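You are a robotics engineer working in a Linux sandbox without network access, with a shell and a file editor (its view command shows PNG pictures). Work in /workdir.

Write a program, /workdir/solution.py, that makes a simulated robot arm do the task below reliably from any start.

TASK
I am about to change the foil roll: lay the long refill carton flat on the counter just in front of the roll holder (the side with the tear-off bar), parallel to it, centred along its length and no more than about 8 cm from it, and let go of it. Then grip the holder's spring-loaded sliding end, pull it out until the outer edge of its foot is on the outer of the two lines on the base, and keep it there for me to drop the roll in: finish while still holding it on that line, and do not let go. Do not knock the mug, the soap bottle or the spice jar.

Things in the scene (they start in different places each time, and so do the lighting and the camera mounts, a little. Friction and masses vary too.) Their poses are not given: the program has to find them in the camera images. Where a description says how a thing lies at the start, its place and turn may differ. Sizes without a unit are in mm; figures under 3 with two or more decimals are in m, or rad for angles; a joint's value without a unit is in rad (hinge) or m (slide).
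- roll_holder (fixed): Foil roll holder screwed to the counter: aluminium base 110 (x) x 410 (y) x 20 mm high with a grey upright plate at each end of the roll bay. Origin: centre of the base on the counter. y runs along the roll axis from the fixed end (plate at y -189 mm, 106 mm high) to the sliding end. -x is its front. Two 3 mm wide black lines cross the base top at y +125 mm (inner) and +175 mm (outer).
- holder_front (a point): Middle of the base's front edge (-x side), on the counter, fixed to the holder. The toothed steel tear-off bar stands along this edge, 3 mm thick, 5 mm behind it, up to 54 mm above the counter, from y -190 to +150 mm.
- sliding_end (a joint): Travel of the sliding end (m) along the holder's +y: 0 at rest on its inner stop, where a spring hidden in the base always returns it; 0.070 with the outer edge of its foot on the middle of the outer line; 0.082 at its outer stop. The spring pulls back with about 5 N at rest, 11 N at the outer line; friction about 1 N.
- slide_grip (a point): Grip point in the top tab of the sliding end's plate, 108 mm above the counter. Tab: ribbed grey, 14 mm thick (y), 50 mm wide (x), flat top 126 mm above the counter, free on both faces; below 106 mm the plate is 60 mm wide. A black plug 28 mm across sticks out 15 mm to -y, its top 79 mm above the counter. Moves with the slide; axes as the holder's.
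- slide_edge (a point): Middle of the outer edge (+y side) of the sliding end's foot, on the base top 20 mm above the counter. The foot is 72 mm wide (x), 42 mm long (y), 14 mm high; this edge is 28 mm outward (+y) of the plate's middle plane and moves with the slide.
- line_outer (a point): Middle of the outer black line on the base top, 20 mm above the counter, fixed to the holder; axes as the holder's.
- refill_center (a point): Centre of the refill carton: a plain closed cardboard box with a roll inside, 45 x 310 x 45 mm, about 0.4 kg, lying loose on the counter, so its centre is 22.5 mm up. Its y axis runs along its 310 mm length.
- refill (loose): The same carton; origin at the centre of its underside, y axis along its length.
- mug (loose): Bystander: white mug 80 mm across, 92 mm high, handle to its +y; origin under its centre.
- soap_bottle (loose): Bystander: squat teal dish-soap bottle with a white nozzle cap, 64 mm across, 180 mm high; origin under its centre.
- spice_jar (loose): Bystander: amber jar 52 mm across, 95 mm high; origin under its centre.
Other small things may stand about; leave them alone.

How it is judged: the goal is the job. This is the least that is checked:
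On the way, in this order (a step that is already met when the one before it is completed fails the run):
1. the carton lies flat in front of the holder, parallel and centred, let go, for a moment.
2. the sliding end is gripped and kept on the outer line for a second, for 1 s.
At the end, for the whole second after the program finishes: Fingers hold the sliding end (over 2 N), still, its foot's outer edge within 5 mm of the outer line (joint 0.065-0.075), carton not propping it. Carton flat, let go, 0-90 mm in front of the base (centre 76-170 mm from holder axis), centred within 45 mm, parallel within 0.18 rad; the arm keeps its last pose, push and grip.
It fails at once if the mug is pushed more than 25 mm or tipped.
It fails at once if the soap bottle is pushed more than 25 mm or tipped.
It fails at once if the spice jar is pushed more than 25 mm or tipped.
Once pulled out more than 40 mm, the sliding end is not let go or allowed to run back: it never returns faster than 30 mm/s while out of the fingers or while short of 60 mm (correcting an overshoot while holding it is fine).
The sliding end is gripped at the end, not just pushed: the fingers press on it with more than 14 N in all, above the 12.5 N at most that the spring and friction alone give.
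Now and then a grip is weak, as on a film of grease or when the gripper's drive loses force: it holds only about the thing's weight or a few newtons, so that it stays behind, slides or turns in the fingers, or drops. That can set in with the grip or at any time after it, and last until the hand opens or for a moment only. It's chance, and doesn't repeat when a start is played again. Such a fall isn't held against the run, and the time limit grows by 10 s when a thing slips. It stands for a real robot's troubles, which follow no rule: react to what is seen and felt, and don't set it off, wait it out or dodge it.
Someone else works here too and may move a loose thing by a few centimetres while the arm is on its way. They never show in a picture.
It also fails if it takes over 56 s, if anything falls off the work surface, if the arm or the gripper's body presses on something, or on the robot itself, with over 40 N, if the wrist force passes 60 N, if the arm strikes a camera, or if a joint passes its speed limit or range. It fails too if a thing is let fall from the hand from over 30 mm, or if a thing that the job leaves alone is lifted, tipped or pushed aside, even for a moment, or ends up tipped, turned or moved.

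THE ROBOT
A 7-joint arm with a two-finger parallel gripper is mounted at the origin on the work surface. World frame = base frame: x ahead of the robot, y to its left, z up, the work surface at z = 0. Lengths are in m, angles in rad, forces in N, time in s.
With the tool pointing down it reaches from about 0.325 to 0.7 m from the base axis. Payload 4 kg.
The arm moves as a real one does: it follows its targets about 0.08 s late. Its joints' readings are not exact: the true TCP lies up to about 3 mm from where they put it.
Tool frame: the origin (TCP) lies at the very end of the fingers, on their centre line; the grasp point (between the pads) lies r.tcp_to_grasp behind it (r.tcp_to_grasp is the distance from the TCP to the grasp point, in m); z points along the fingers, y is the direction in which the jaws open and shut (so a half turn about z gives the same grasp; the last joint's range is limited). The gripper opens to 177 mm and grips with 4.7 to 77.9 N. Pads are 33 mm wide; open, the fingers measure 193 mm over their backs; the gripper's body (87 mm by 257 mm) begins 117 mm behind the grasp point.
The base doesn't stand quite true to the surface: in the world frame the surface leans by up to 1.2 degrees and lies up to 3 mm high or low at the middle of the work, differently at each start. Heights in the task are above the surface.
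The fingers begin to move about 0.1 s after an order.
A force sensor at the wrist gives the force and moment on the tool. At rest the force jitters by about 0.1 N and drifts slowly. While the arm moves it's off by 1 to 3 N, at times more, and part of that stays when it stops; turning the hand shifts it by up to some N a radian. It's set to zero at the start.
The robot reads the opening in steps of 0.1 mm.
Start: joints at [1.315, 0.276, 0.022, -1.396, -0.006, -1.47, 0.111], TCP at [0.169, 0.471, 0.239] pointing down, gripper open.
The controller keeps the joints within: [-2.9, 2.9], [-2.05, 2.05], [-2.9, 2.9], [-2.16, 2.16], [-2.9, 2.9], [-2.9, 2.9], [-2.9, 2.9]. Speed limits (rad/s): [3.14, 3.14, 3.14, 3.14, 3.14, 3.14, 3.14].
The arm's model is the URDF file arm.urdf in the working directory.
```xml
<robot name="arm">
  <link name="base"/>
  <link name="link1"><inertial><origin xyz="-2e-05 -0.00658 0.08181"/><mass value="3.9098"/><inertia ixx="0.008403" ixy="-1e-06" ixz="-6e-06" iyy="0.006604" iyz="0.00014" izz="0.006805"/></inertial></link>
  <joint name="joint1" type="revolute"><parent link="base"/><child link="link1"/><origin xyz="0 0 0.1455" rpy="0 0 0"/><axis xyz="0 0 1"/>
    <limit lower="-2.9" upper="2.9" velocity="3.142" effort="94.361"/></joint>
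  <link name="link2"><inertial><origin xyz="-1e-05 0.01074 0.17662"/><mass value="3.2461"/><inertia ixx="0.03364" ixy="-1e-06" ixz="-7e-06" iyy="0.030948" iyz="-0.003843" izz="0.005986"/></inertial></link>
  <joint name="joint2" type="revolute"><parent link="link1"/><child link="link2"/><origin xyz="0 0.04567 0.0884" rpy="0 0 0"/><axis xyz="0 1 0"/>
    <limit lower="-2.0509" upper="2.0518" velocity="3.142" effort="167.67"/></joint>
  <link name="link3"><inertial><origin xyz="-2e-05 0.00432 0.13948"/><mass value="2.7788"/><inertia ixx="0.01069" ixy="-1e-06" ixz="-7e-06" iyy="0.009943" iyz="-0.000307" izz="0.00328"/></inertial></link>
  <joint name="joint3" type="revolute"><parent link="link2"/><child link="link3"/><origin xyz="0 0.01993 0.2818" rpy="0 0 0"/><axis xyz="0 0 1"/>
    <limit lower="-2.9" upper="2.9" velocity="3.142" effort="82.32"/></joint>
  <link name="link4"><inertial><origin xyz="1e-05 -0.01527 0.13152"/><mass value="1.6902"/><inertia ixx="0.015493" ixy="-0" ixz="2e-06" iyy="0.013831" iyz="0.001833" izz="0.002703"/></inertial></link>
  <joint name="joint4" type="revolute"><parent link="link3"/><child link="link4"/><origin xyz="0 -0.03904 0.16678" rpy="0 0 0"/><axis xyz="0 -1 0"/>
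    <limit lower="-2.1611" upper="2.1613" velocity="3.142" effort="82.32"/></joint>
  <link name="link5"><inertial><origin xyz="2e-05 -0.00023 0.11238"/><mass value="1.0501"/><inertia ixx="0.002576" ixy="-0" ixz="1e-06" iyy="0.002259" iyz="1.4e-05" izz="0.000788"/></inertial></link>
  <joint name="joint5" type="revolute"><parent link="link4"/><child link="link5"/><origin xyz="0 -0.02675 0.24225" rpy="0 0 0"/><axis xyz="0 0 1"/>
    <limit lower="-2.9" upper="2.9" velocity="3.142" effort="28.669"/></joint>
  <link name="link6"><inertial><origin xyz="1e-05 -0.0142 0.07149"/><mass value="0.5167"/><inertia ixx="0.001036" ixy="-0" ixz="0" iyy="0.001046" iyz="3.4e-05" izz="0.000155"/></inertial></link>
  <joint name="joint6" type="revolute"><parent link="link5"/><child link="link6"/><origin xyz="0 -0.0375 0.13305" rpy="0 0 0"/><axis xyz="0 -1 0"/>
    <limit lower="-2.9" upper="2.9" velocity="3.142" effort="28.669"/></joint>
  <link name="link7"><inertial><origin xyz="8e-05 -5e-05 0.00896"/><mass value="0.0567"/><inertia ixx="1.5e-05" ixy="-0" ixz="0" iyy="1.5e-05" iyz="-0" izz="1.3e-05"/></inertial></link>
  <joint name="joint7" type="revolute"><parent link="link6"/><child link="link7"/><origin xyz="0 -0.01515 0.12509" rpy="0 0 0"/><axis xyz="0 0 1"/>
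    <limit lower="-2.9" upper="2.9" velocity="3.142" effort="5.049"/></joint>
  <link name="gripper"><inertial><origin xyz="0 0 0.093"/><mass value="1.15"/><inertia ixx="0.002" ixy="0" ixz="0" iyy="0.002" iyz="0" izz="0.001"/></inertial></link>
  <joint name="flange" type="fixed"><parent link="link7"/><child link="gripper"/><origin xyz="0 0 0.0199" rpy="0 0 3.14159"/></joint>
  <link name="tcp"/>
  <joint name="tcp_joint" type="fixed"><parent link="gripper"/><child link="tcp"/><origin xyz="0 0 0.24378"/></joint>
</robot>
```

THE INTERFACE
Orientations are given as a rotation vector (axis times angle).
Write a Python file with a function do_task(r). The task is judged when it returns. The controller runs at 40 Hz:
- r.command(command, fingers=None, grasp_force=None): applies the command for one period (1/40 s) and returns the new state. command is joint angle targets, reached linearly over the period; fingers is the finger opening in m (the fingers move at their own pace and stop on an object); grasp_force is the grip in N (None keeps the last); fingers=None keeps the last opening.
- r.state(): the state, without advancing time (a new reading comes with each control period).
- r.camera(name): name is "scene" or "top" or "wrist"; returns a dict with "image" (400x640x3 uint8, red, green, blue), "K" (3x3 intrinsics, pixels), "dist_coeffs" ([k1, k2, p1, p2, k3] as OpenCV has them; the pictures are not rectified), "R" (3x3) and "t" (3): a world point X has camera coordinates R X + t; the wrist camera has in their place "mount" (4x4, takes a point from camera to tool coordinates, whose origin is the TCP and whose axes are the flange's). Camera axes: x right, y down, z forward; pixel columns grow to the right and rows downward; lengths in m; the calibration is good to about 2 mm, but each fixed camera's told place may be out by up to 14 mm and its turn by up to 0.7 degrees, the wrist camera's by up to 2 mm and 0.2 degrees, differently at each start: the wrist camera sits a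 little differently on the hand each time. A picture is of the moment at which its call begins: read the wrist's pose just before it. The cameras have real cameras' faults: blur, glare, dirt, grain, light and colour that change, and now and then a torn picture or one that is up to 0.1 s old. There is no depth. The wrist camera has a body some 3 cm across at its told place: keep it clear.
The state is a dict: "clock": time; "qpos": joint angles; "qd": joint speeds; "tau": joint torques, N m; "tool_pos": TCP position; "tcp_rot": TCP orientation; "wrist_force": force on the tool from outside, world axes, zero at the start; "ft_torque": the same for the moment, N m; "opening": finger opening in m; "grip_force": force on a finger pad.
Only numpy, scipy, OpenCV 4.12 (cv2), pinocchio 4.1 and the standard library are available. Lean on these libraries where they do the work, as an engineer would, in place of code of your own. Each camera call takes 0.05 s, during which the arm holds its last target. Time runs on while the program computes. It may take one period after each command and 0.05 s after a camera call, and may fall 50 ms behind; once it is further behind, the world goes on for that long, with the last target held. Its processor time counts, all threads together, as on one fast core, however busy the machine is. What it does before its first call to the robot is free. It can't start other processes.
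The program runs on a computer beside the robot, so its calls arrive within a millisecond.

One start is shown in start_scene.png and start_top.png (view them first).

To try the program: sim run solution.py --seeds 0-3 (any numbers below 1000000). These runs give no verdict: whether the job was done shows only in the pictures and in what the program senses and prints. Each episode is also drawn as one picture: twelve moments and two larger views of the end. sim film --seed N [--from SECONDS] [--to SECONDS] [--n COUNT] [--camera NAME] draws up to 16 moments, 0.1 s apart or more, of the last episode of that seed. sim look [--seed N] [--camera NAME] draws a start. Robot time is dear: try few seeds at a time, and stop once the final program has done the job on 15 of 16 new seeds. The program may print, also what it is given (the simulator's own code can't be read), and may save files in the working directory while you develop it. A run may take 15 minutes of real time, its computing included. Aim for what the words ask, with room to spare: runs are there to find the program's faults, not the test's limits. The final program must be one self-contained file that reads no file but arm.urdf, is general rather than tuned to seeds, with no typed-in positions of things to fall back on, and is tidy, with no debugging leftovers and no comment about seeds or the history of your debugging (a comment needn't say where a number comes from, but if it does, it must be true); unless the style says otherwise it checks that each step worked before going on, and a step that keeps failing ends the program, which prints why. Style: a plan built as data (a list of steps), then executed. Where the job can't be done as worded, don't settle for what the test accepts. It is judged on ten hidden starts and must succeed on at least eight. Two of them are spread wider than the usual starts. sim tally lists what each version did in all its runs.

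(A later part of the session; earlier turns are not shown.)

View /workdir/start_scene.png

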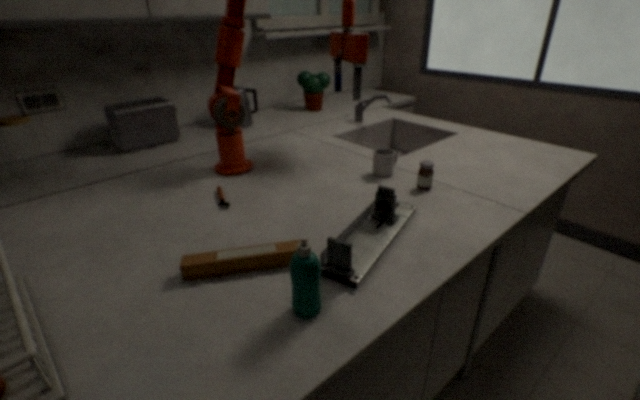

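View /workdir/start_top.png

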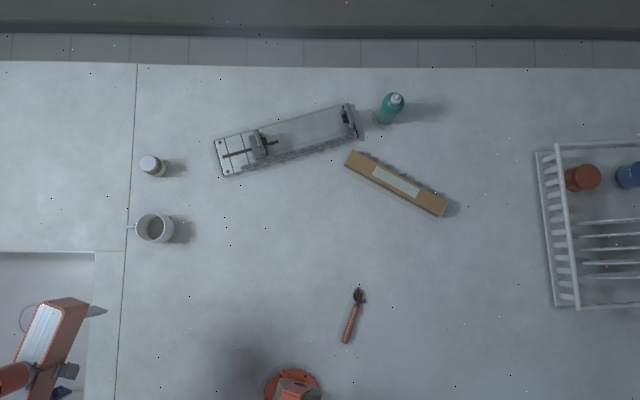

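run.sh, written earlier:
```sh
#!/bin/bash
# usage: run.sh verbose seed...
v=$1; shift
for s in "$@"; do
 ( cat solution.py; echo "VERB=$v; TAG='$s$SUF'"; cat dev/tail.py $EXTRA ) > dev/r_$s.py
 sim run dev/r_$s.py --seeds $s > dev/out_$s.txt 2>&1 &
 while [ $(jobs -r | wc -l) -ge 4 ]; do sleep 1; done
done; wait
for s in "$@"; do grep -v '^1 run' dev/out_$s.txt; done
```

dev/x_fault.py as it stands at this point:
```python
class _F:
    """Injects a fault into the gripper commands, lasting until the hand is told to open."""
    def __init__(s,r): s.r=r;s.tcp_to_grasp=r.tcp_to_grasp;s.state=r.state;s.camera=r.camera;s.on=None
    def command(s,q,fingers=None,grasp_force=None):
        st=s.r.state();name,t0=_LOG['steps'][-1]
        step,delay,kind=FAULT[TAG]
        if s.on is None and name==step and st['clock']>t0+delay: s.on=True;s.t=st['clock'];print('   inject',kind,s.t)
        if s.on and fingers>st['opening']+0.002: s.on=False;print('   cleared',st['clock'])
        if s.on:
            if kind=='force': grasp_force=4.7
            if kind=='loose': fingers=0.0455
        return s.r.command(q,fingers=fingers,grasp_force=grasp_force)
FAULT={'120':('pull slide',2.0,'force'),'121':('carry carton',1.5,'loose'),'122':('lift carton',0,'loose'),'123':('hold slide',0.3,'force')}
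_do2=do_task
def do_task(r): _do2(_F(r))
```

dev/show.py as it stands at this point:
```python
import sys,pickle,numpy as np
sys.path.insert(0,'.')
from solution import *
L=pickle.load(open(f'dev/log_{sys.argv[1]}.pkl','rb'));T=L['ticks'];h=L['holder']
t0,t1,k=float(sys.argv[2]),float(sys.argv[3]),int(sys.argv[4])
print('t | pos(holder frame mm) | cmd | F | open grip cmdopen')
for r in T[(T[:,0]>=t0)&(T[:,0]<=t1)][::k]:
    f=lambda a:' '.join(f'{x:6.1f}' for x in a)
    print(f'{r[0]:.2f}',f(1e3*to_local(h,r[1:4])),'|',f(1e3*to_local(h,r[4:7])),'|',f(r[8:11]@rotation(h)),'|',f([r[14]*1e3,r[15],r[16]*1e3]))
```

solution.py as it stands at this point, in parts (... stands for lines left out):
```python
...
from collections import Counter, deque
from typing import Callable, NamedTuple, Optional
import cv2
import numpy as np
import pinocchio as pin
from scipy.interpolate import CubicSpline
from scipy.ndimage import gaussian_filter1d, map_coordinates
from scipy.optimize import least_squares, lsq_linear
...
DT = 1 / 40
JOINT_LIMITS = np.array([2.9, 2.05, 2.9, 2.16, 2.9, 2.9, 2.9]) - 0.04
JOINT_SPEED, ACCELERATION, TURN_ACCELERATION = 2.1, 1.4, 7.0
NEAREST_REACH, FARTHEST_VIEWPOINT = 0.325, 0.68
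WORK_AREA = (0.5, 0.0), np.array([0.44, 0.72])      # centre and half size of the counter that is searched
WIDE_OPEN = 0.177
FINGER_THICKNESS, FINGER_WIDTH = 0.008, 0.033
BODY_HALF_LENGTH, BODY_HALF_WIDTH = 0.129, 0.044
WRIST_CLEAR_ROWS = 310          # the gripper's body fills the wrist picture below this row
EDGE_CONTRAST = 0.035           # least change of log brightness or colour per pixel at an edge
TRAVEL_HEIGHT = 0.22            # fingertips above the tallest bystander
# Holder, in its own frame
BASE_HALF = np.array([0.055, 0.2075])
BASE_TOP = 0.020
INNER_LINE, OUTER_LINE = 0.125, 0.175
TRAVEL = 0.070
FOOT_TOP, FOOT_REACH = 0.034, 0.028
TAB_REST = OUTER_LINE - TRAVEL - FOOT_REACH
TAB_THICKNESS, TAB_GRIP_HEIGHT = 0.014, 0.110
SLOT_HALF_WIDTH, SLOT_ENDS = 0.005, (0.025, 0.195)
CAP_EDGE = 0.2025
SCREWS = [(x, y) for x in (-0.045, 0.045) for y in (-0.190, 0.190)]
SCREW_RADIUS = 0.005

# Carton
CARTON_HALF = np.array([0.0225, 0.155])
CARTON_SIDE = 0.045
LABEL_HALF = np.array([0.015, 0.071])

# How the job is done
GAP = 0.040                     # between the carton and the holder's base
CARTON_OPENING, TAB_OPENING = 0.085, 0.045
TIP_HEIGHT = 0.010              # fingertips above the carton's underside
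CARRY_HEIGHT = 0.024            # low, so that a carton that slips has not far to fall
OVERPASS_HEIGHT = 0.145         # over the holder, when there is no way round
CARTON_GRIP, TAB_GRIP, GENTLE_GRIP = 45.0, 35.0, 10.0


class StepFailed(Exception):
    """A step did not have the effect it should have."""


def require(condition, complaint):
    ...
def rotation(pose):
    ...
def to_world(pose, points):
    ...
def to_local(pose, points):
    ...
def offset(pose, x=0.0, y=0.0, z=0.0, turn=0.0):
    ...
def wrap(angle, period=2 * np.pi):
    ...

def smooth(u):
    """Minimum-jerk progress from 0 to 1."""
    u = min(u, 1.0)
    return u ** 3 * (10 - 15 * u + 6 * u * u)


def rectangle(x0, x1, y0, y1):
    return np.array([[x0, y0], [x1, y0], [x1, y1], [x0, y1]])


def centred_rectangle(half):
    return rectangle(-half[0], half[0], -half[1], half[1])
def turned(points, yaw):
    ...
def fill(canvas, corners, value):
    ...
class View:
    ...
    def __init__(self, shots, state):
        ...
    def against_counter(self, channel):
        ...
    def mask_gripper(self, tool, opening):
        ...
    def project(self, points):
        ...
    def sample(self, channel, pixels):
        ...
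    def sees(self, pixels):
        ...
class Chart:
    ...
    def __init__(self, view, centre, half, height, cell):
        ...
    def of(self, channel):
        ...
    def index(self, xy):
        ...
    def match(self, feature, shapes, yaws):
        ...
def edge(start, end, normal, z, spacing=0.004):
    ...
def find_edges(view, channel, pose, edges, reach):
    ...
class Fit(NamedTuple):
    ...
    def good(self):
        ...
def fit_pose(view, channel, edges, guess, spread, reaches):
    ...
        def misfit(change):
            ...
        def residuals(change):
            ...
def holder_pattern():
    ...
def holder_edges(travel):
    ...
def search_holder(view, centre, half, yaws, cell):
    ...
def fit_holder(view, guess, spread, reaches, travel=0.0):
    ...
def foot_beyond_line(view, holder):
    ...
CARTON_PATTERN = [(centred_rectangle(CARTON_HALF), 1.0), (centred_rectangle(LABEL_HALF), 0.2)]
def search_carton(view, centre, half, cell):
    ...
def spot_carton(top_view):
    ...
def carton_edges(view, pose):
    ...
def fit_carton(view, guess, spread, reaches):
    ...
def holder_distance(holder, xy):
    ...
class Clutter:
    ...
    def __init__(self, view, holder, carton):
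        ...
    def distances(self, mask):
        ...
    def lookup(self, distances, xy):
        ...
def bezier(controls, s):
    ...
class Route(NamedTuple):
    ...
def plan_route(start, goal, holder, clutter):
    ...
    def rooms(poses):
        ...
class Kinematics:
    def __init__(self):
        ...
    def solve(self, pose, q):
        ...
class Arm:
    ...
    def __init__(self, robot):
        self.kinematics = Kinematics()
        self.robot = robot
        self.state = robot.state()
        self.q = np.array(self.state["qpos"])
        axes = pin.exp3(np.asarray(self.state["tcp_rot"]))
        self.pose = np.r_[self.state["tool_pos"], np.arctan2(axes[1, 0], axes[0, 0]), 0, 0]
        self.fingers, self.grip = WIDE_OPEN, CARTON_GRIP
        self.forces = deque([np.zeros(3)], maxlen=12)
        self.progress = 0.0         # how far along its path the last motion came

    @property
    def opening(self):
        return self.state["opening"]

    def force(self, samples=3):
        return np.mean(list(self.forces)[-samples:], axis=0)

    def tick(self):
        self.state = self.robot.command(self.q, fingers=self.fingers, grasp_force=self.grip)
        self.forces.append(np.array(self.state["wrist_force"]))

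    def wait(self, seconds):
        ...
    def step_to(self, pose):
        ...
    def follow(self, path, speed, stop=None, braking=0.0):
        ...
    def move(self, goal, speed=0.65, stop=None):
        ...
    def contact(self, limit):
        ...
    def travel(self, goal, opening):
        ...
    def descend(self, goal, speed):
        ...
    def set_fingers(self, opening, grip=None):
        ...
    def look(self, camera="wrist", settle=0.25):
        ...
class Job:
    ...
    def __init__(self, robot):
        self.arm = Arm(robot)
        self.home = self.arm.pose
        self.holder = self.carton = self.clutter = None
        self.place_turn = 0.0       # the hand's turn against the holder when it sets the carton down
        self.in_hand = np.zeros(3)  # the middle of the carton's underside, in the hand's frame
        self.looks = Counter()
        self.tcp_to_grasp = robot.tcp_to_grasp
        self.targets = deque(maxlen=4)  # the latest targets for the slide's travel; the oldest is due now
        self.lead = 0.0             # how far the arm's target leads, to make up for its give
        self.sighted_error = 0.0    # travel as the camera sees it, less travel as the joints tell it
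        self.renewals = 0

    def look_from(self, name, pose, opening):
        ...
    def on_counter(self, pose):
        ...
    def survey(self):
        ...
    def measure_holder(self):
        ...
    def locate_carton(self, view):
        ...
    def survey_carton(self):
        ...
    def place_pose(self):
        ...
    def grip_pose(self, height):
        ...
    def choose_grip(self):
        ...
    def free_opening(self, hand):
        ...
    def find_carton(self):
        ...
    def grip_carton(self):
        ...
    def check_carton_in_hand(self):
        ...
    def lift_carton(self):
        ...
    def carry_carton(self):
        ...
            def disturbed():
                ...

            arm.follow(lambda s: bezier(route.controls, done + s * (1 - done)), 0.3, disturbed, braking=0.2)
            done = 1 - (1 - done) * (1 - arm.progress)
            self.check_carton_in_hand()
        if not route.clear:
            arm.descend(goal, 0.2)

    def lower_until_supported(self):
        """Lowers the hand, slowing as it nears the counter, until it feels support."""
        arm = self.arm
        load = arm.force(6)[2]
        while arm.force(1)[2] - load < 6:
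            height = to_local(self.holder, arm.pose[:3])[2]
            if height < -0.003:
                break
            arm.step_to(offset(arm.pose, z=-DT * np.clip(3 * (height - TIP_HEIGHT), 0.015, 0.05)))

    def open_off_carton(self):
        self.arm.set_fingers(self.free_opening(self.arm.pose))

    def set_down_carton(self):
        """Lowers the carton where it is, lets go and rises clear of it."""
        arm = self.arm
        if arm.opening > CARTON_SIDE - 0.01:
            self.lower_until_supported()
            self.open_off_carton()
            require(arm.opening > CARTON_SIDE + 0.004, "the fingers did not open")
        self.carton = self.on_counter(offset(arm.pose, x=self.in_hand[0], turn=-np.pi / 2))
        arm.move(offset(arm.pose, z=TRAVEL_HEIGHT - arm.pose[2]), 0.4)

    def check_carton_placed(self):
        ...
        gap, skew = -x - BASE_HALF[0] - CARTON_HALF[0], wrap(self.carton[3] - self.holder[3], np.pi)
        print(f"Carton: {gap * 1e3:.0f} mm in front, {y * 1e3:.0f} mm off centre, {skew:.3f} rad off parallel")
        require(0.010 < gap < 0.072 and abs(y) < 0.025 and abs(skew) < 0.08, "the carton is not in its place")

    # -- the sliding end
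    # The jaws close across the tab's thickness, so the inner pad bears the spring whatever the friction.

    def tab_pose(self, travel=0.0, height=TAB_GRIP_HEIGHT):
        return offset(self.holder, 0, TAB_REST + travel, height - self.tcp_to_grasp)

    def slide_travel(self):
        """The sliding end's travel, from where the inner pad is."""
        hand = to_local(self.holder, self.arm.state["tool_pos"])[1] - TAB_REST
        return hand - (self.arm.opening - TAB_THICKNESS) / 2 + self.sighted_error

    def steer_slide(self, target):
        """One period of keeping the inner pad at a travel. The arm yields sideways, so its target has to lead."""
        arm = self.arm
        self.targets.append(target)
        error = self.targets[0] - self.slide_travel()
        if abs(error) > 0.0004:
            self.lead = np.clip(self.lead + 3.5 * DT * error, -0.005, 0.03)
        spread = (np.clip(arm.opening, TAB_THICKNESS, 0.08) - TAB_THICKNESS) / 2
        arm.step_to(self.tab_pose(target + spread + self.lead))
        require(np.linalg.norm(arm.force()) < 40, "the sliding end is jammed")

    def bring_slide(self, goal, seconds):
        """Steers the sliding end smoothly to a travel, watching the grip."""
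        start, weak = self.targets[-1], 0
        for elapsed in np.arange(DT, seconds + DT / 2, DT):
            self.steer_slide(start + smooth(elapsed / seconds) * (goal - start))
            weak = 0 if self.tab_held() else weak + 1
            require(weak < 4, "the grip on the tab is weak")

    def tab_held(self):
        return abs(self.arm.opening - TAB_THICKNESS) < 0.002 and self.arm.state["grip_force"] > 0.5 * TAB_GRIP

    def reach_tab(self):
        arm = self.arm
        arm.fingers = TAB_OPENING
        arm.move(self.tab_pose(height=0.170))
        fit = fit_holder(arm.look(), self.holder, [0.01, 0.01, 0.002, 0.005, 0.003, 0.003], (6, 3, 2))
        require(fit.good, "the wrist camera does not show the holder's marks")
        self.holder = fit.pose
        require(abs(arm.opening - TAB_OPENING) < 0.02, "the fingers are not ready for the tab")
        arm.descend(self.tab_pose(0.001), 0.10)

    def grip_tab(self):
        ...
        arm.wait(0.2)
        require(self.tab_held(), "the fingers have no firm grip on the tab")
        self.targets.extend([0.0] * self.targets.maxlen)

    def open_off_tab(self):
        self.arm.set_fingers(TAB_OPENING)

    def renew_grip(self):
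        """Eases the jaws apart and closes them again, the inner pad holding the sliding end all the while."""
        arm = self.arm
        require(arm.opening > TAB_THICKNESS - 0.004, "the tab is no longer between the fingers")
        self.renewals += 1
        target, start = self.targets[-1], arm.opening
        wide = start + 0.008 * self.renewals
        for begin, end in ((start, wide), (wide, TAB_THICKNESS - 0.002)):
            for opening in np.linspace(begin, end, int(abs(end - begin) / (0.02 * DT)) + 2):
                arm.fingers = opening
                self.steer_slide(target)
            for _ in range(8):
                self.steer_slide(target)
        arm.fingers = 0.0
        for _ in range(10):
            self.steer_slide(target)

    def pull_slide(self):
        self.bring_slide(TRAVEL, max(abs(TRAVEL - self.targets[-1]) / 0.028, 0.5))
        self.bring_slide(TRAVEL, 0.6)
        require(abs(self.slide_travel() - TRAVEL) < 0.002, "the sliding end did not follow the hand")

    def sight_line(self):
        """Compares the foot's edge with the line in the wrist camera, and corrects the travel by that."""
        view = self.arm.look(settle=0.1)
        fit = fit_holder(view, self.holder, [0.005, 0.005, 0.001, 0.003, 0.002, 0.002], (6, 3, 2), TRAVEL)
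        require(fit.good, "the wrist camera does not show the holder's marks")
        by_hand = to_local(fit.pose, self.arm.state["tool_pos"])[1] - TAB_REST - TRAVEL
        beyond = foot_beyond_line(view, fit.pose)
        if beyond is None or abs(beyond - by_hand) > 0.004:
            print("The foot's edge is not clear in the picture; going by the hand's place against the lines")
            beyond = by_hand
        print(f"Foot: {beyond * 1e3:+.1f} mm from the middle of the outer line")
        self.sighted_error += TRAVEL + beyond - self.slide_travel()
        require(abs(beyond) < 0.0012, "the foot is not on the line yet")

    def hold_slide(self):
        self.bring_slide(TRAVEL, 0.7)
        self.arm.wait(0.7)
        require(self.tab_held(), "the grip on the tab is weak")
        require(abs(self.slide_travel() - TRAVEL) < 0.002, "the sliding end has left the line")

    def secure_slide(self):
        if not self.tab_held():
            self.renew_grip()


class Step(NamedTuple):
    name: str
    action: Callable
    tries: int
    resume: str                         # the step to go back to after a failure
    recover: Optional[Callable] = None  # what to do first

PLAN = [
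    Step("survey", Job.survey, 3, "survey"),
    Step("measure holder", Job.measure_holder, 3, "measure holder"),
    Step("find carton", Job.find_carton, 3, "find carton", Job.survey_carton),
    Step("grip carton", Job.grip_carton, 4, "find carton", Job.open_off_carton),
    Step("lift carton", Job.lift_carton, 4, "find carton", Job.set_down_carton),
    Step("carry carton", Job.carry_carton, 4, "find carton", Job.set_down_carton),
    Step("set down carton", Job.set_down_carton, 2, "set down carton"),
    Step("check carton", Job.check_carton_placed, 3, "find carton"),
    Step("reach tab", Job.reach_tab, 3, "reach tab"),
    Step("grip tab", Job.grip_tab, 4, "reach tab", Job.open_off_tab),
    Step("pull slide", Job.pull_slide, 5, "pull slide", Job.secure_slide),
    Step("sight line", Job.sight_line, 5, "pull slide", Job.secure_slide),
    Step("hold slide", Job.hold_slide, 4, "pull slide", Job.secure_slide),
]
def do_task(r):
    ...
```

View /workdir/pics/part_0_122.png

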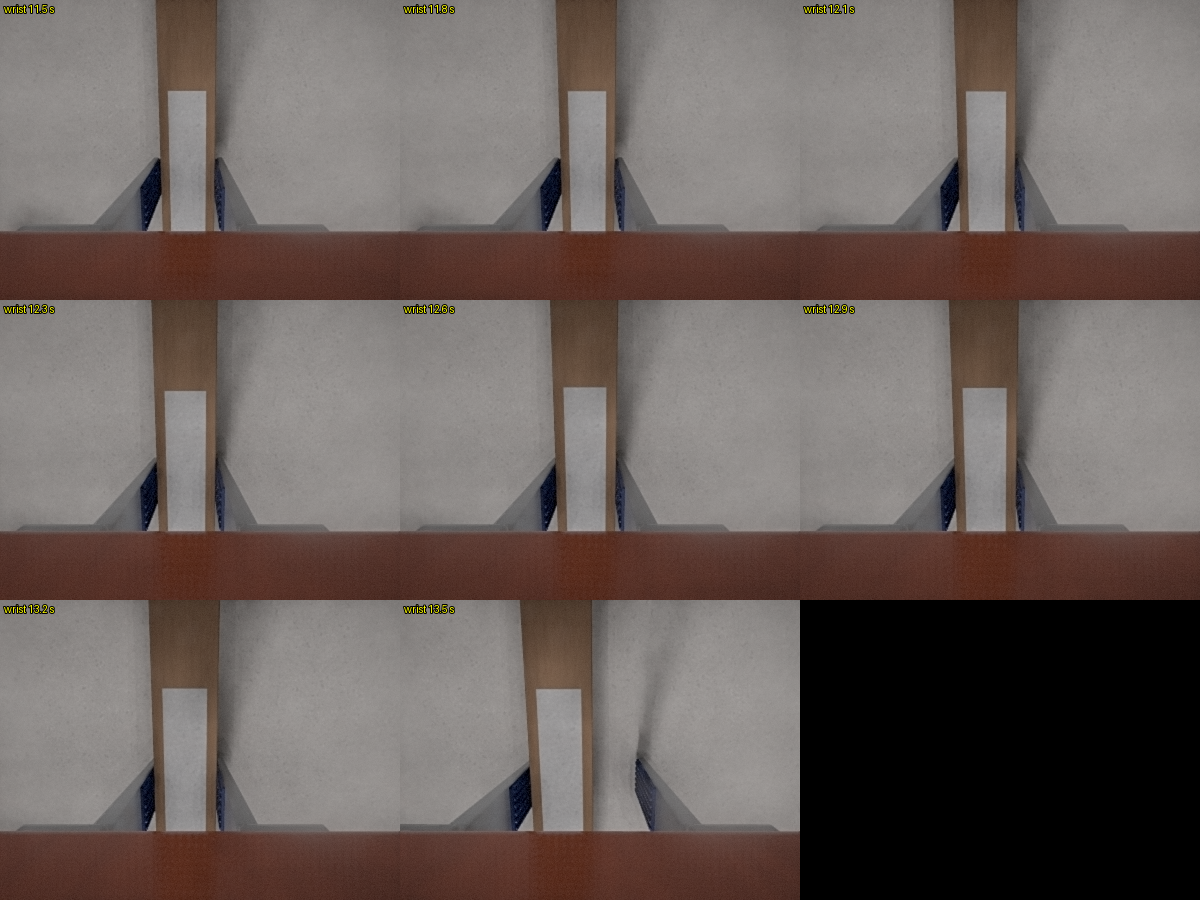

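```bash
cd /workdir; python3 - <<'E'
s=open('solution.py').read()
def rep(a,b):
    global s
    assert s.count(a)==1,a
    s=s.replace(a,b)
a=s.index("    def lower_until_supported");b=s.index("    def set_down_carton")
s=s[:a]+'''    def lower_until_supported(self):
        """Lowers the hand until it feels support or the fingertips are almost down, and takes the pressure off."""
        arm = self.arm
        load = arm.force(6)[2]
        while (height := to_local(self.holder, arm.pose[:3])[2]) > 0.003:
            arm.step_to(offset(arm.pose, z=-DT * np.clip(3 * (height - TIP_HEIGHT), 0.015, 0.05)))
            if arm.force(1)[2] - load > 6:
                break
        arm.wait(0.1)
        for _ in range(10):
            if arm.force(1)[2] - load < 6:
                break
            arm.step_to(offset(arm.pose, z=0.0005))

    def open_off_carton(self):
        self.arm.set_fingers(self.free_opening(self.arm.pose), GENTLE_GRIP)

'''+s[b:]
rep("TAB_THICKNESS, TAB_GRIP_HEIGHT = 0.014, 0.110","TAB_THICKNESS = 0.014")
rep("CARTON_GRIP, TAB_GRIP, G","TAB_TIP_HEIGHT = 0.104          # fingertips just below the tab, and above the mug and the jar\nCARTON_GRIP, TAB_GRIP, G")
rep('''    def tab_pose(self, travel=0.0, height=TAB_GRIP_HEIGHT):
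        return offset(self.holder, 0, TAB_REST + travel, height - self.tcp_to_grasp)''','''    def tab_pose(self, travel=0.0, height=TAB_TIP_HEIGHT):
        return offset(self.holder, 0, TAB_REST + travel, height)''')
rep("        self.tcp_to_grasp = robot.tcp_to_grasp\n","")
rep("self.tab_pose(height=0.170)","self.tab_pose(height=0.160)")
rep("        spread = (np.clip(arm.opening, TAB_THICKNESS, 0.08) - TAB_THICKNESS) / 2\n","        spread = (max(arm.opening_in(0.08), TAB_THICKNESS) - TAB_THICKNESS) / 2\n")
rep('''    def force(self, samples=3):''','''    def opening_in(self, seconds):
        """The opening to expect if the fingers go on as they are moving."""
        rate = (self.openings[-1] - self.openings[0]) / (2 * DT)
        return np.clip(self.opening + seconds * rate * (abs(rate) > 0.008), 0, WIDE_OPEN)

    def force(self, samples=3):''')
rep('''        self.progress = 0.0 ''','''        self.openings = deque([self.opening] * 3, maxlen=3)
        self.progress = 0.0 ''')
rep('''["wrist_force"]))
''','''["wrist_force"]))
        self.openings.append(self.opening)
''')
a=s.index("    def bring_slide(");b=s.index("    def tab_held")
s=s[:a]+'''    def bring_slide(self, goal, seconds, watch_grip=True):
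        start, weak = self.targets[-1], 0
        for share in ramp(seconds):
            self.steer_slide(start + share * (goal - start))
            weak = 0 if self.tab_held() else weak + 1
            require(weak < 2 or not watch_grip, "the grip on the tab is weak")

    def work_jaws(self, start, end, seconds):
        """Moves the jaws while the hand makes up for it, so that the sliding end stays where it is."""
        for share in np.r_[ramp(seconds), np.ones(8)]:
            self.arm.fingers = min(start + share * (end - start), WIDE_OPEN)
            self.steer_slide(self.targets[-1])

'''+s[b:]
rep('''def rectangle(x0''','''def ramp(seconds):
    """Smooth progress, one value for each control period."""
    count = int(np.ceil(seconds / DT))
    return [smooth(i / count) for i in range(1, count + 1)]


def rectangle(x0''')
a=s.index("    def renew_grip(");b=s.index("    def pull_slide")
s=s[:a]+'''    def renew_grip(self):
        """Opens the jaws and closes them again, the inner pad holding the sliding end all the while."""
        arm = self.arm
        self.work_jaws(arm.opening_in(0.15) + 0.003, arm.opening_in(0.35) + 0.012, 0.3)
        self.work_jaws(arm.opening, TAB_THICKNESS - 0.002, 0.6 + arm.opening / 0.08)
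        arm.fingers = 0.0
        self.bring_slide(self.targets[-1], 0.3, watch_grip=False)

    def grip_afresh(self):
        """Guides the sliding end slowly back on to its stop, where it can be let go and gripped anew."""
        arm = self.arm
        start = self.targets[-1]
        for target in np.arange(start, 0, -0.02 * DT):
            self.steer_slide(target)
        self.lead = 0.0
        arm.fingers = min(max(arm.opening + 0.01, TAB_OPENING), WIDE_OPEN)
        arm.move(self.tab_pose(0.001), 0.1)
        self.open_off_tab()
        self.grip_tab()

    def secure_slide(self):
        if not self.tab_held():
            self.renew_grip()
        if not self.tab_held():
            print("The grip is still weak; taking it afresh with the sliding end at rest")
            self.grip_afresh()

'''+s[b:]
rep('''
    def secure_slide(self):
        if not self.tab_held():
            self.renew_grip()


class''','''

class''')
rep("        self.renewals = 0\n","")
rep("self.arm.look(settle=0.1)","self.arm.look(settle=0)")
rep('''        self.bring_slide(TRAVEL, 0.7)
        self.arm.wait(0.7)
''','''        self.bring_slide(TRAVEL, 1.5)
''')
open('solution.py','w').write(s)
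t=open('dev/x_fault.py').read()
t=t.replace("if s.on and fingers>st['opening']+0.002:","if s.on and fingers>st['opening']+0.002 and (kind!='stuck' or st['grip_force']<0.1):").replace("kind=='force'","kind in('force','stuck')").replace("'123':('hold slide',0.3,'force')","'123':('hold slide',0.3,'stuck'),'124':('pull slide',1.45,'force')")
open('dev/x_fault.py','w').write(t)
E
cat > dev/sl.py <<'E'
import sys,pickle,numpy as np
sys.path.insert(0,'.')
from solution import *
L=pickle.load(open(f'dev/log_{sys.argv[1]}.pkl','rb'));T=L['ticks'];h=L['holder']
T=T[T[:,0]>float(sys.argv[2])];tr=1e3*(to_local(h,T[:,1:4])[:,1]-TAB_REST-(T[:,14]-.014)/2)
print(' | '.join(f'{r[0]:.2f} s={x:.1f} o={r[14]*1e3:.0f} g={r[15]:.0f}' for r,x in list(zip(T,tr))[::int(sys.argv[3])]))
E
EXTRA=dev/x_fault.py dev/run.sh 0 120 122 123 124; for s in 120 123 124; do python3 dev/sl.py $s $(grep inject dev/out_$s.txt | awk '{print $3-0.1}') 4; echo; done
```

```text
seed 120: ran (28.57 s, 0.42 s of it while the program computed)
  peaks (forces smoothed over 0.04 s; joint_speed as a share of its limit): {'wrist_N': 14.4, 'joint_speed': 0.66}
  printed:
    Carton: 43 mm in front, 5 mm off centre, 0.002 rad off parallel
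       inject force 21.9
    21.9 s: 'pull slide' failed: the grip on the tab is weak
       cleared 21.95
    Foot: +0.4 mm from the middle of the outer line
    Done after 27.3 s: the sliding end is held on the outer line
seed 120 drawn, picture: /workdir/pics/film_32_120.png
seed 122: ran (36.15 s, 0.47 s of it while the program computed)
  peaks (forces smoothed over 0.04 s; joint_speed as a share of its limit): {'wrist_N': 12.88, 'joint_speed': 0.66}; upsets: ['refill was moved 25 mm at 4.4 s']
  printed:
    5.4 s: 'grip carton' failed: the carton is no longer where it was seen
       inject loose 10.8
    11.7 s: 'lift carton' failed: the carton has slipped in the fingers
       cleared 13.35
    Carton: 45 mm in front, -2 mm off centre, 0.001 rad off parallel
    Foot: -0.1 mm from the middle of the outer line
    Done after 34.9 s: the sliding end is held on the outer line
seed 122 drawn, picture: /workdir/pics/film_31_122.png
seed 123: ran (36.83 s, 0.5 s of it while the program computed)
  peaks (forces smoothed over 0.04 s; joint_speed as a share of its limit): {'wrist_N': 23.07, 'joint_speed': 0.66}; upsets: ['refill was moved 18 mm at 3.7 s']
  printed:
    Carton: 43 mm in front, -1 mm off centre, 0.003 rad off parallel
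    Foot: +0.5 mm from the middle of the outer line
       inject stuck 22.35
    22.4 s: 'hold slide' failed: the grip on the tab is weak
    The grip is still weak; taking it afresh with the sliding end at rest
       cleared 29.925
    Foot: +0.0 mm from the middle of the outer line
    Done after 35.5 s: the sliding end is held on the outer line
seed 123 drawn, picture: /workdir/pics/film_33_123.png
seed 124: ran (27.1 s, 0.5 s of it while the program computed)
  peaks (forces smoothed over 0.04 s; joint_speed as a share of its limit): {'wrist_N': 12.55, 'joint_speed': 0.66}
  printed:
    Carton: 44 mm in front, -1 mm off centre, 0.005 rad off parallel
       inject force 20.3
    20.4 s: 'pull slide' failed: the grip on the tab is weak
       cleared 20.35
    Foot: +0.8 mm from the middle of the outer line
    Done after 25.8 s: the sliding end is held on the outer line
seed 124 drawn, picture: /workdir/pics/film_34_124.png
21.82 s=62.8 o=14 g=35 | 21.93 s=64.1 o=17 g=5 | 22.02 s=70.2 o=14 g=35 | 22.12 s=65.7 o=22 g=5 | 22.23 s=63.6 o=41 g=6 | 22.32 s=66.1 o=60 g=6 | 22.43 s=68.8 o=76 g=6 | 22.52 s=72.5 o=79 g=5 | 22.62 s=71.1 o=78 g=5 | 22.73 s=68.8 o=77 g=5 | 22.82 s=68.7 o=76 g=5 | 22.93 s=68.6 o=73 g=5 | 23.02 s=68.4 o=69 g=5 | 23.12 s=68.2 o=63 g=5 | 23.23 s=68.0 o=56 g=5 | 23.32 s=67.7 o=49 g=5 | 23.43 s=67.5 o=41 g=5 | 23.52 s=67.5 o=34 g=5 | 23.62 s=67.4 o=27 g=5 | 23.73 s=67.3 o=21 g=5 | 23.82 s=67.2 o=17 g=5 | 23.93 s=67.2 o=14 g=13 | 24.02 s=67.3 o=14 g=35 | 24.12 s=67.3 o=14 g=35 | 24.23 s=67.3 o=14 g=35 | 24.32 s=67.3 o=14 g=35 | 24.43 s=67.3 o=14 g=35 | 24.52 s=67.3 o=14 g=35 | 24.62 s=67.3 o=14 g=35 | 24.73 s=67.3 o=14 g=35 | 24.82 s=67.3 o=14 g=35 | 24.93 s=67.3 o=14 g=35 | 25.02 s=67.9 o=14 g=35 | 25.12 s=68.6 o=14 g=35 | 25.23 s=69.0 o=14 g=35 | 25.32 s=69.4 o=14 g=35 | 25.43 s=69.6 o=14 g=35 | 25.52 s=69.7 o=14 g=35 | 25.62 s=69.7 o=14 g=35 | 25.88 s=69.7 o=14 g=35 | 25.98 s=69.7 o=14 g=35 | 26.07 s=69.7 o=14 g=35 | 26.18 s=69.7 o=14 g=35 |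 26.27 s=69.7 o=14 g=35 | 26.38 s=69.7 o=14 g=35 | 26.48 s=69.7 o=14 g=35 | 26.57 s=69.7 o=14 g=35 | 26.68 s=69.7 o=14 g=35 | 26.77 s=69.7 o=14 g=35 | 26.88 s=69.7 o=14 g=35 | 26.98 s=69.7 o=14 g=35 | 27.07 s=69.7 o=14 g=35 | 27.18 s=69.7 o=14 g=35 | 27.27 s=69.7 o=14 g=35

22.27 s=69.8 o=14 g=35 | 22.38 s=68.2 o=17 g=5 | 22.48 s=63.7 o=35 g=5 | 22.57 s=62.5 o=70 g=5 | 22.68 s=62.2 o=128 g=5 | 22.77 s=73.1 o=177 g=8 | 22.88 s=79.9 o=177 g=5 | 22.98 s=75.0 o=177 g=5 | 23.07 s=72.3 o=177 g=5 | 23.18 s=70.9 o=177 g=5 | 23.27 s=70.2 o=177 g=5 | 23.38 s=69.9 o=177 g=5 | 23.48 s=69.7 o=177 g=5 | 23.57 s=69.6 o=177 g=5 | 23.68 s=69.6 o=177 g=5 | 23.77 s=69.6 o=177 g=5 | 23.88 s=69.6 o=177 g=5 | 23.98 s=69.6 o=177 g=5 | 24.07 s=69.6 o=177 g=5 | 24.18 s=69.6 o=177 g=5 | 24.27 s=69.6 o=177 g=5 | 24.38 s=69.6 o=177 g=5 | 24.48 s=69.6 o=177 g=5 | 24.57 s=69.6 o=177 g=5 | 24.68 s=69.6 o=177 g=5 | 24.77 s=69.6 o=177 g=5 | 24.88 s=69.6 o=177 g=5 | 24.98 s=69.6 o=177 g=5 | 25.07 s=69.6 o=177 g=5 | 25.18 s=69.6 o=177 g=5 | 25.27 s=69.6 o=177 g=5 | 25.38 s=69.6 o=177 g=5 | 25.48 s=69.6 o=177 g=5 | 25.57 s=69.6 o=177 g=5 | 25.68 s=69.6 o=177 g=5 | 25.77 s=69.6 o=177 g=5 | 25.88 s=69.6 o=177 g=5 | 25.98 s=69.6 o=177 g=5 | 26.07 s=69.6 o=177 g=5 | 26.18 s=69.6 o=177 g=5 | 26.27 s=69.6 o=177 g=5 | 26.38 s=68.7 o=177 g=5 | 26.48 s=66.4 o=177 g=5 | 26.57 s=64.2 o=177 g=5 | 26.68 s=62.3 o=177 g=5 | 26.77 s=60.4 o=177 g=5 | 26.88 s=58.4 o=177 g=5 | 26.98 s=57.2 o=175 g=5 | 27.07 s=56.2 o=168 g=5 | 27.18 s=55.3 o=153 g=5 | 27.27 s=54.4 o=126 g=5 | 27.38 s=51.8 o=87 g=4 | 27.48 s=44.9 o=47 g=4 | 27.57 s=40.3 o=15 g=4 | 27.68 s=37.4 o=14 g=5 | 27.77 s=37.4 o=14 g=5 | 27.88 s=37.4 o=14 g=5 | 27.98 s=36.4 o=14 g=5 | 28.07 s=34.7 o=14 g=5 | 28.18 s=32.7 o=14 g=5 | 28.27 s=30.7 o=14 g=5 | 28.38 s=28.7 o=14 g=5 | 28.48 s=26.7 o=14 g=5 | 28.57 s=24.8 o=14 g=5 | 28.68 s=22.6 o=14 g=5 | 28.77 s=20.4 o=14 g=5 | 28.88 s=18.4 o=14 g=5 | 28.98 s=16.4 o=14 g=5 | 29.07 s=14.4 o=14 g=5 | 29.18 s=12.4 o=14 g=5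 | 29.27 s=10.4 o=14 g=5 | 29.38 s=8.4 o=14 g=5 | 29.48 s=6.4 o=14 g=5 | 29.57 s=4.4 o=14 g=5 | 29.68 s=2.4 o=14 g=5 | 29.77 s=0.4 o=14 g=5 | 29.88 s=-0.9 o=19 g=1 | 29.98 s=-3.4 o=36 g=0 | 30.07 s=-8.7 o=44 g=0 | 30.18 s=-10.6 o=45 g=0 | 30.27 s=-11.0 o=45 g=0 | 30.38 s=-7.8 o=37 g=0 | 30.48 s=-0.5 o=18 g=2 | 30.57 s=-0.8 o=14 g=10 | 30.68 s=-0.8 o=14 g=35 | 30.77 s=-0.8 o=14 g=35 | 30.88 s=-0.8 o=14 g=35 | 30.98 s=-0.8 o=14 g=35 | 31.07 s=-0.8 o=14 g=35 | 31.18 s=-0.8 o=14 g=35 | 31.27 s=-0.7 o=14 g=35 | 31.38 s=-0.1 o=14 g=35 | 31.48 s=2.5 o=14 g=35 | 31.57 s=7.3 o=14 g=35 | 31.68 s=11.9 o=14 g=35 | 31.77 s=15.6 o=14 g=35 | 31.88 s=19.5 o=14 g=35 | 31.98 s=25.7 o=14 g=35 | 32.08 s=31.7 o=14 g=35 | 32.17 s=37.4 o=14 g=35 | 32.27 s=42.8 o=14 g=35 | 32.38 s=47.9 o=14 g=35 | 32.48 s=52.5 o=14 g=35 | 32.58 s=56.7 o=14 g=35 | 32.67 s=60.3 o=14 g=36 | 32.77 s=63.3 o=14 g=36 | 32.88 s=65.6 o=14 g=36 | 32.98 s=67.4 o=14 g=36 | 33.08 s=68.5 o=14 g=36 | 33.17 s=69.0 o=14 g=36 | 33.27 s=69.1 o=14 g=36 | 33.38 s=69.1 o=14 g=36 | 33.48 s=69.1 o=14 g=36 | 33.58 s=69.1 o=14 g=36 | 33.67 s=69.1 o=14 g=36 | 33.77 s=69.1 o=14 g=36 | 33.88 s=69.1 o=14 g=36 | 34.12 s=69.1 o=14 g=36 | 34.23 s=69.1 o=14 g=36 | 34.33 s=69.1 o=14 g=36 | 34.42 s=69.1 o=14 g=36 | 34.52 s=69.1 o=14 g=36 | 34.62 s=69.1 o=14 g=36 | 34.73 s=69.1 o=14 g=36 | 34.83 s=69.1 o=14 g=36 | 34.92 s=69.1 o=14 g=36 | 35.02 s=69.1 o=14 g=36 | 35.12 s=69.1 o=14 g=36 | 35.23 s=69.1 o=14 g=36 | 35.33 s=69.1 o=14 g=36 | 35.42 s=69.1 o=14 g=36 | 35.52 s=69.1 o=14 g=36

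20.23 s=39.0 o=14 g=35 | 20.32 s=42.8 o=16 g=5 | 20.43 s=50.3 o=14 g=35 | 20.52 s=45.8 o=22 g=4 | 20.62 s=45.0 o=41 g=5 | 20.73 s=48.7 o=59 g=6 | 20.82 s=54.3 o=64 g=5 | 20.93 s=52.1 o=65 g=4 | 21.02 s=50.4 o=64 g=4 | 21.12 s=50.0 o=64 g=4 | 21.23 s=49.9 o=62 g=4 | 21.32 s=49.6 o=59 g=4 | 21.43 s=49.2 o=55 g=4 | 21.52 s=48.9 o=50 g=4 | 21.62 s=48.7 o=43 g=4 | 21.73 s=48.5 o=36 g=4 | 21.82 s=48.4 o=30 g=4 | 21.93 s=48.3 o=24 g=4 | 22.02 s=48.3 o=19 g=4 | 22.12 s=48.3 o=15 g=4 | 22.23 s=48.4 o=14 g=35 | 22.32 s=48.4 o=14 g=35 | 22.43 s=48.4 o=14 g=35 | 22.52 s=48.4 o=14 g=35 | 22.62 s=48.4 o=14 g=35 | 22.73 s=48.4 o=14 g=35 | 22.82 s=48.4 o=14 g=35 | 22.93 s=48.4 o=14 g=35 | 23.02 s=49.4 o=14 g=35 | 23.12 s=52.9 o=14 g=35 | 23.23 s=58.3 o=14 g=35 | 23.32 s=63.7 o=14 g=35 | 23.43 s=67.8 o=14 g=35 | 23.52 s=69.9 o=14 g=35 | 23.62 s=70.3 o=14 g=35 | 23.73 s=70.3 o=14 g=35 | 23.82 s=70.3 o=14 g=35 | 23.93 s=70.3 o=14 g=35 | 24.02 s=70.3 o=14 g=35 | 24.12 s=70.3 o=14 g=35 | 24.38 s=70.3 o=14 g=35 | 24.48 s=70.3 o=14 g=35 | 24.57 s=70.3 o=14 g=35 | 24.68 s=70.3 o=14 g=35 | 24.77 s=70.3 o=14 g=35 | 24.88 s=70.3 o=14 g=35 | 24.98 s=70.3 o=14 g=35 | 25.07 s=70.2 o=14 g=35 | 25.18 s=70.2 o=14 g=35 | 25.27 s=70.2 o=14 g=35 | 25.38 s=70.2 o=14 g=35 | 25.48 s=70.2 o=14 g=35 | 25.57 s=70.1 o=14 g=35 | 25.68 s=69.9 o=14 g=35 | 25.77 s=69.8 o=14 g=35
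```

```bash
cd /workdir; python3 - <<'E'
s=open('solution.py').read()
def rep(a,b):
    global s
    assert s.count(a)==1,a
    s=s.replace(a,b)
a=s.index("    def steer_slide(");b=s.index("    def tab_held")
s=s[:a]+'''    def steer_slide(self, target, jaws=-0.005):
        """One period of keeping the inner pad at a travel, also if the spring forces weak jaws apart.

        The arm yields sideways, so its target has to lead. The jaws are ordered only a little from
        where they are, so that they cannot snap, and the hand never goes back fast.
        """
        arm = self.arm
        shut = jaws < 0 and arm.opening < TAB_THICKNESS + 0.002
        arm.fingers = 0.0 if shut else min(arm.opening + jaws, WIDE_OPEN)
        self.targets.append(target)
        spread = (max(arm.opening_in(0.06), arm.opening, TAB_THICKNESS) - TAB_THICKNESS) / 2
        wanted = target + spread + self.lead
        least = to_local(self.holder, arm.pose[:3])[1] - TAB_REST - RETURN_SPEED * DT
        error = self.targets[0] - self.slide_travel()
        if abs(error) > 0.0004 and wanted > least:
            self.lead = np.clip(self.lead + 3.5 * DT * error, -0.005, 0.03)
        arm.step_to(self.tab_pose(max(wanted, least)))
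        require(np.linalg.norm(arm.force()) < 40, "the sliding end is jammed")

    def bring_slide(self, goal, seconds, **jaws):
        """Steers the sliding end smoothly to a travel; returns whether the grip was firm throughout."""
        start, firm, count = self.targets[-1], True, int(np.ceil(seconds / DT))
        for i in range(1, count + 1):
            self.steer_slide(start + smooth(i / count) * (goal - start), **jaws)
            firm = firm and self.tab_held()
        return firm

'''+s[b:]
s=s.replace("def bring_slide(self, goal, seconds, **jaws):","def bring_slide(self, goal, seconds, jaws=CLOSING):").replace("(goal - start), **jaws)","(goal - start), jaws)").replace("def steer_slide(self, target, jaws=-0.005):","def steer_slide(self, target, jaws):")
a=s.index("def ramp(");b=s.index("def rectangle(x0")
s=s[:a]+s[b:]
rep("CARTON_GRIP, TAB_GRIP, G","RETURN_SPEED = 0.022            # the fastest the sliding end is guided back\nCLOSING, OPENING = -0.005, 0.003    # finger orders, from the present opening, that move the jaws slowly\nCARTON_GRIP, TAB_GRIP, G")
a=s.index("    def renew_grip(");b=s.index("    def secure_slide")
s=s[:a]+'''    def renew_grip(self):
        """Eases the jaws apart and closes them again, the inner pad holding the sliding end all the while."""
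        target = self.targets[-1]
        self.bring_slide(target, 0.7, OPENING)
        before = np.inf
        while self.arm.opening < before - 0.001:
            before = self.arm.opening
            self.bring_slide(target, 0.45)

    def grip_afresh(self):
        """Guides the sliding end slowly back on to its stop, where it can be let go and gripped anew."""
        arm = self.arm
        for target in np.arange(self.targets[-1], -0.006, -0.8 * RETURN_SPEED * DT):
            self.steer_slide(target, jaws=0.0)
        self.lead = 0.0
        arm.fingers = min(max(arm.opening + 0.01, TAB_OPENING), WIDE_OPEN)
        arm.move(self.tab_pose(0.001), 0.1)
        self.open_off_tab()
        self.grip_tab()

'''+s[b:]
rep('''        self.bring_slide(TRAVEL, 0.6)
''','''        require(self.bring_slide(TRAVEL, 0.6), "the grip on the tab is weak")
''')
rep('''        self.bring_slide(TRAVEL, 1.5)
        require(self.tab_held(), "the grip on the tab is weak")
''','''        require(self.bring_slide(TRAVEL, 1.5), "the grip on the tab is weak")
''')
open('solution.py','w').write(s)
t=open('dev/x_fault.py').read()
t=t.replace("        if s.on:\n","        if s.on and kind=='moment' and st['clock']>s.t+0.4: s.on=False\n        if s.on:\n").replace("('force','stuck')","('force','stuck','moment')").replace("'120':('pull slide',2.0,'force')","'120':('pull slide',1.4,'moment')")
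open('dev/x_fault.py','w').write(t)
E
cat >> dev/sl.py <<'E'
v=(tr[2:]-tr[:-2])/(T[2:,0]-T[:-2,0]);m=tr[1:-1]
print('fastest return: below 60:',v[(m<60)&(m>3)].min() if ((m<60)&(m>3)).any() else None,' above:',v[m>=60].min())
E
EXTRA=dev/x_fault.py dev/run.sh 0 120 123 124; for s in 120 123 124; do python3 dev/sl.py $s $(grep inject dev/out_$s.txt | awk '{print $3-0.1}') 8; echo; done
```

```text
seed 120: ran (32.16 s, 0.46 s of it while the program computed)
  peaks (forces smoothed over 0.04 s; joint_speed as a share of its limit): {'wrist_N': 24.28, 'joint_speed': 0.66}
  printed:
    Carton: 41 mm in front, 5 mm off centre, 0.003 rad off parallel
       inject moment 21.2083
    22.9 s: 'pull slide' failed: the grip on the tab is weak
    Foot: +0.8 mm from the middle of the outer line
    Done after 30.9 s: the sliding end is held on the outer line
seed 120 drawn, picture: /workdir/pics/film_35_120.png
seed 123: ran (33.27 s, 0.47 s of it while the program computed)
  peaks (forces smoothed over 0.04 s; joint_speed as a share of its limit): {'wrist_N': 14.29, 'joint_speed': 0.66}; upsets: ['refill was moved 18 mm at 3.7 s']
  printed:
    Carton: 43 mm in front, -0 mm off centre, 0.004 rad off parallel
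    Foot: +0.6 mm from the middle of the outer line
       inject stuck 22.3
    23.5 s: 'hold slide' failed: the grip on the tab is weak
    The grip is still weak; taking it afresh with the sliding end at rest
    Giving up: the fingers have no firm grip on the tab
seed 123 drawn, picture: /workdir/pics/film_36_123.png
seed 124: ran (31.67 s, 0.42 s of it while the program computed)
  peaks (forces smoothed over 0.04 s; joint_speed as a share of its limit): {'wrist_N': 16.17, 'joint_speed': 0.66}
  printed:
    Carton: 45 mm in front, -1 mm off centre, 0.004 rad off parallel
       inject force 20.275
    21.9 s: 'pull slide' failed: the grip on the tab is weak
    The grip is still weak; taking it afresh with the sliding end at rest
    Giving up: the fingers have no firm grip on the tab
seed 124 drawn, picture: /workdir/pics/film_37_124.png
21.13 s=35.0 o=14 g=35 | 21.33 s=40.4 o=27 g=5 | 21.53 s=43.6 o=104 g=5 | 21.73 s=80.9 o=149 g=8 | 21.93 s=80.9 o=151 g=7 | 22.13 s=80.9 o=145 g=7 | 22.33 s=80.8 o=138 g=6 | 22.53 s=80.1 o=132 g=6 | 22.73 s=79.2 o=126 g=6 | 22.93 s=78.2 o=120 g=6 | 23.13 s=74.9 o=122 g=6 | 23.33 s=73.0 o=126 g=5 | 23.53 s=70.9 o=130 g=5 | 23.73 s=69.6 o=132 g=6 | 23.93 s=71.9 o=125 g=6 | 24.13 s=71.8 o=119 g=5 | 24.33 s=71.1 o=113 g=5 | 24.53 s=70.5 o=107 g=5 | 24.73 s=70.2 o=101 g=5 | 24.93 s=70.2 o=95 g=5 | 25.13 s=70.2 o=89 g=5 | 25.33 s=70.2 o=83 g=5 | 25.53 s=70.2 o=77 g=6 | 25.73 s=70.2 o=71 g=5 | 25.93 s=70.2 o=65 g=5 | 26.13 s=70.2 o=59 g=6 | 26.33 s=70.3 o=52 g=5 | 26.53 s=70.2 o=46 g=6 | 26.73 s=70.2 o=40 g=6 | 26.93 s=70.3 o=34 g=6 | 27.13 s=70.2 o=28 g=6 | 27.33 s=70.2 o=22 g=6 | 27.53 s=70.3 o=16 g=6 | 27.73 s=69.8 o=14 g=35 | 27.93 s=69.8 o=14 g=35 | 28.13 s=69.8 o=14 g=35 | 28.33 s=69.8 o=14 g=35 | 28.53 s=69.8 o=14 g=35 | 28.73 s=69.8 o=14 g=35 | 28.93 s=69.8 o=14 g=35 | 29.13 s=69.8 o=14 g=35 | 29.48 s=69.8 o=14 g=35 | 29.68 s=69.3 o=14 g=35 | 29.88 s=69.2 o=14 g=35 | 30.08 s=69.2 o=14 g=35 | 30.28 s=69.2 o=14 g=35 | 30.48 s=69.2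 o=14 g=35 | 30.68 s=69.2 o=14 g=35
fastest return: below 60: 7.08587673617022  above: -42.125405995297996

22.23 s=69.9 o=14 g=35 | 22.43 s=63.4 o=34 g=5 | 22.62 s=61.5 o=111 g=5 | 22.82 s=79.0 o=177 g=7 | 23.02 s=78.7 o=177 g=5 | 23.23 s=74.7 o=177 g=5 | 23.43 s=71.6 o=177 g=5 | 23.62 s=69.8 o=177 g=5 | 23.82 s=69.5 o=177 g=5 | 24.02 s=69.5 o=177 g=5 | 24.23 s=69.5 o=177 g=5 | 24.43 s=69.5 o=177 g=5 | 24.62 s=69.5 o=177 g=5 | 24.82 s=67.9 o=177 g=5 | 25.02 s=64.1 o=177 g=5 | 25.23 s=60.5 o=177 g=5 | 25.43 s=57.1 o=177 g=5 | 25.62 s=53.5 o=177 g=4 | 25.82 s=50.0 o=177 g=4 | 26.02 s=46.5 o=177 g=4 | 26.23 s=42.9 o=177 g=4 | 26.43 s=39.4 o=177 g=4 | 26.62 s=35.9 o=177 g=4 | 26.82 s=32.4 o=177 g=4 | 27.02 s=28.9 o=177 g=3 | 27.23 s=25.3 o=177 g=3 | 27.43 s=21.8 o=177 g=3 | 27.62 s=18.3 o=177 g=3 | 27.82 s=14.8 o=177 g=3 | 28.02 s=11.3 o=177 g=3 | 28.23 s=7.7 o=177 g=2 | 28.43 s=4.3 o=177 g=2 | 28.62 s=1.9 o=177 g=2 | 28.82 s=0.0 o=177 g=2 | 29.02 s=-0.8 o=177 g=2 | 29.23 s=-0.8 o=177 g=1 | 29.43 s=-3.9 o=177 g=0 | 29.62 s=-25.6 o=177 g=0 | 29.82 s=-48.5 o=177 g=0 | 30.02 s=-67.0 o=177 g=0 | 30.23 s=-78.7 o=177 g=0 | 30.43 s=-82.3 o=177 g=0 | 30.62 s=-73.9 o=165 g=0 | 30.82 s=-54.2 o=126 g=0 | 31.02 s=-34.2 o=86 g=0 | 31.23 s=-15.8 o=49 g=0 | 31.43 s=-13.8 o=45 g=0 | 31.62 s=-5.3 o=28 g=0 | 31.82 s=-0.8 o=14 g=5
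fastest return: below 60: -18.082462434752273  above: -66.0451173985148

20.20 s=39.0 o=14 g=35 | 20.40 s=43.2 o=30 g=5 | 20.60 s=44.9 o=120 g=5 | 20.80 s=77.1 o=177 g=6 | 21.00 s=76.2 o=177 g=5 | 21.20 s=72.8 o=177 g=5 | 21.40 s=70.4 o=177 g=5 | 21.60 s=70.1 o=177 g=5 | 21.80 s=70.1 o=177 g=5 | 22.00 s=70.1 o=177 g=5 | 22.20 s=70.1 o=177 g=5 | 22.40 s=70.1 o=177 g=5 | 22.60 s=70.1 o=177 g=5 | 22.80 s=70.1 o=177 g=5 | 23.00 s=70.1 o=177 g=5 | 23.20 s=69.2 o=177 g=5 | 23.40 s=65.4 o=177 g=5 | 23.60 s=62.0 o=177 g=5 | 23.80 s=58.8 o=177 g=5 | 24.00 s=55.2 o=177 g=4 | 24.20 s=51.6 o=177 g=4 | 24.40 s=48.0 o=177 g=4 | 24.60 s=44.5 o=177 g=4 | 24.80 s=41.0 o=177 g=4 | 25.00 s=37.4 o=177 g=4 | 25.20 s=33.9 o=177 g=4 | 25.40 s=30.4 o=177 g=3 | 25.60 s=26.9 o=177 g=3 | 25.80 s=23.4 o=177 g=3 | 26.00 s=19.8 o=177 g=3 | 26.20 s=16.3 o=177 g=3 | 26.40 s=12.8 o=177 g=3 | 26.60 s=9.5 o=177 g=2 | 26.80 s=7.7 o=177 g=2 | 27.00 s=5.3 o=177 g=2 | 27.20 s=1.9 o=177 g=2 | 27.40 s=-0.4 o=177 g=2 | 27.60 s=-0.4 o=177 g=1 | 27.80 s=-3.3 o=177 g=0 | 28.00 s=-22.6 o=177 g=0 | 28.20 s=-44.7 o=177 g=0 | 28.40 s=-63.9 o=177 g=0 | 28.60 s=-76.3 o=177 g=0 | 28.80 s=-80.4 o=177 g=0 | 29.00 s=-76.4 o=169 g=0 | 29.20 s=-57.3 o=131 g=0 | 29.40 s=-37.3 o=91 g=0 | 29.60 s=-17.7 o=51 g=0 | 29.80 s=-14.6 o=45 g=0 | 30.00 s=-8.3 o=33 g=0 | 30.20 s=-0.5 o=14 g=5
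fastest return: below 60: -18.815150860823046  above: -20.02052438467814
```

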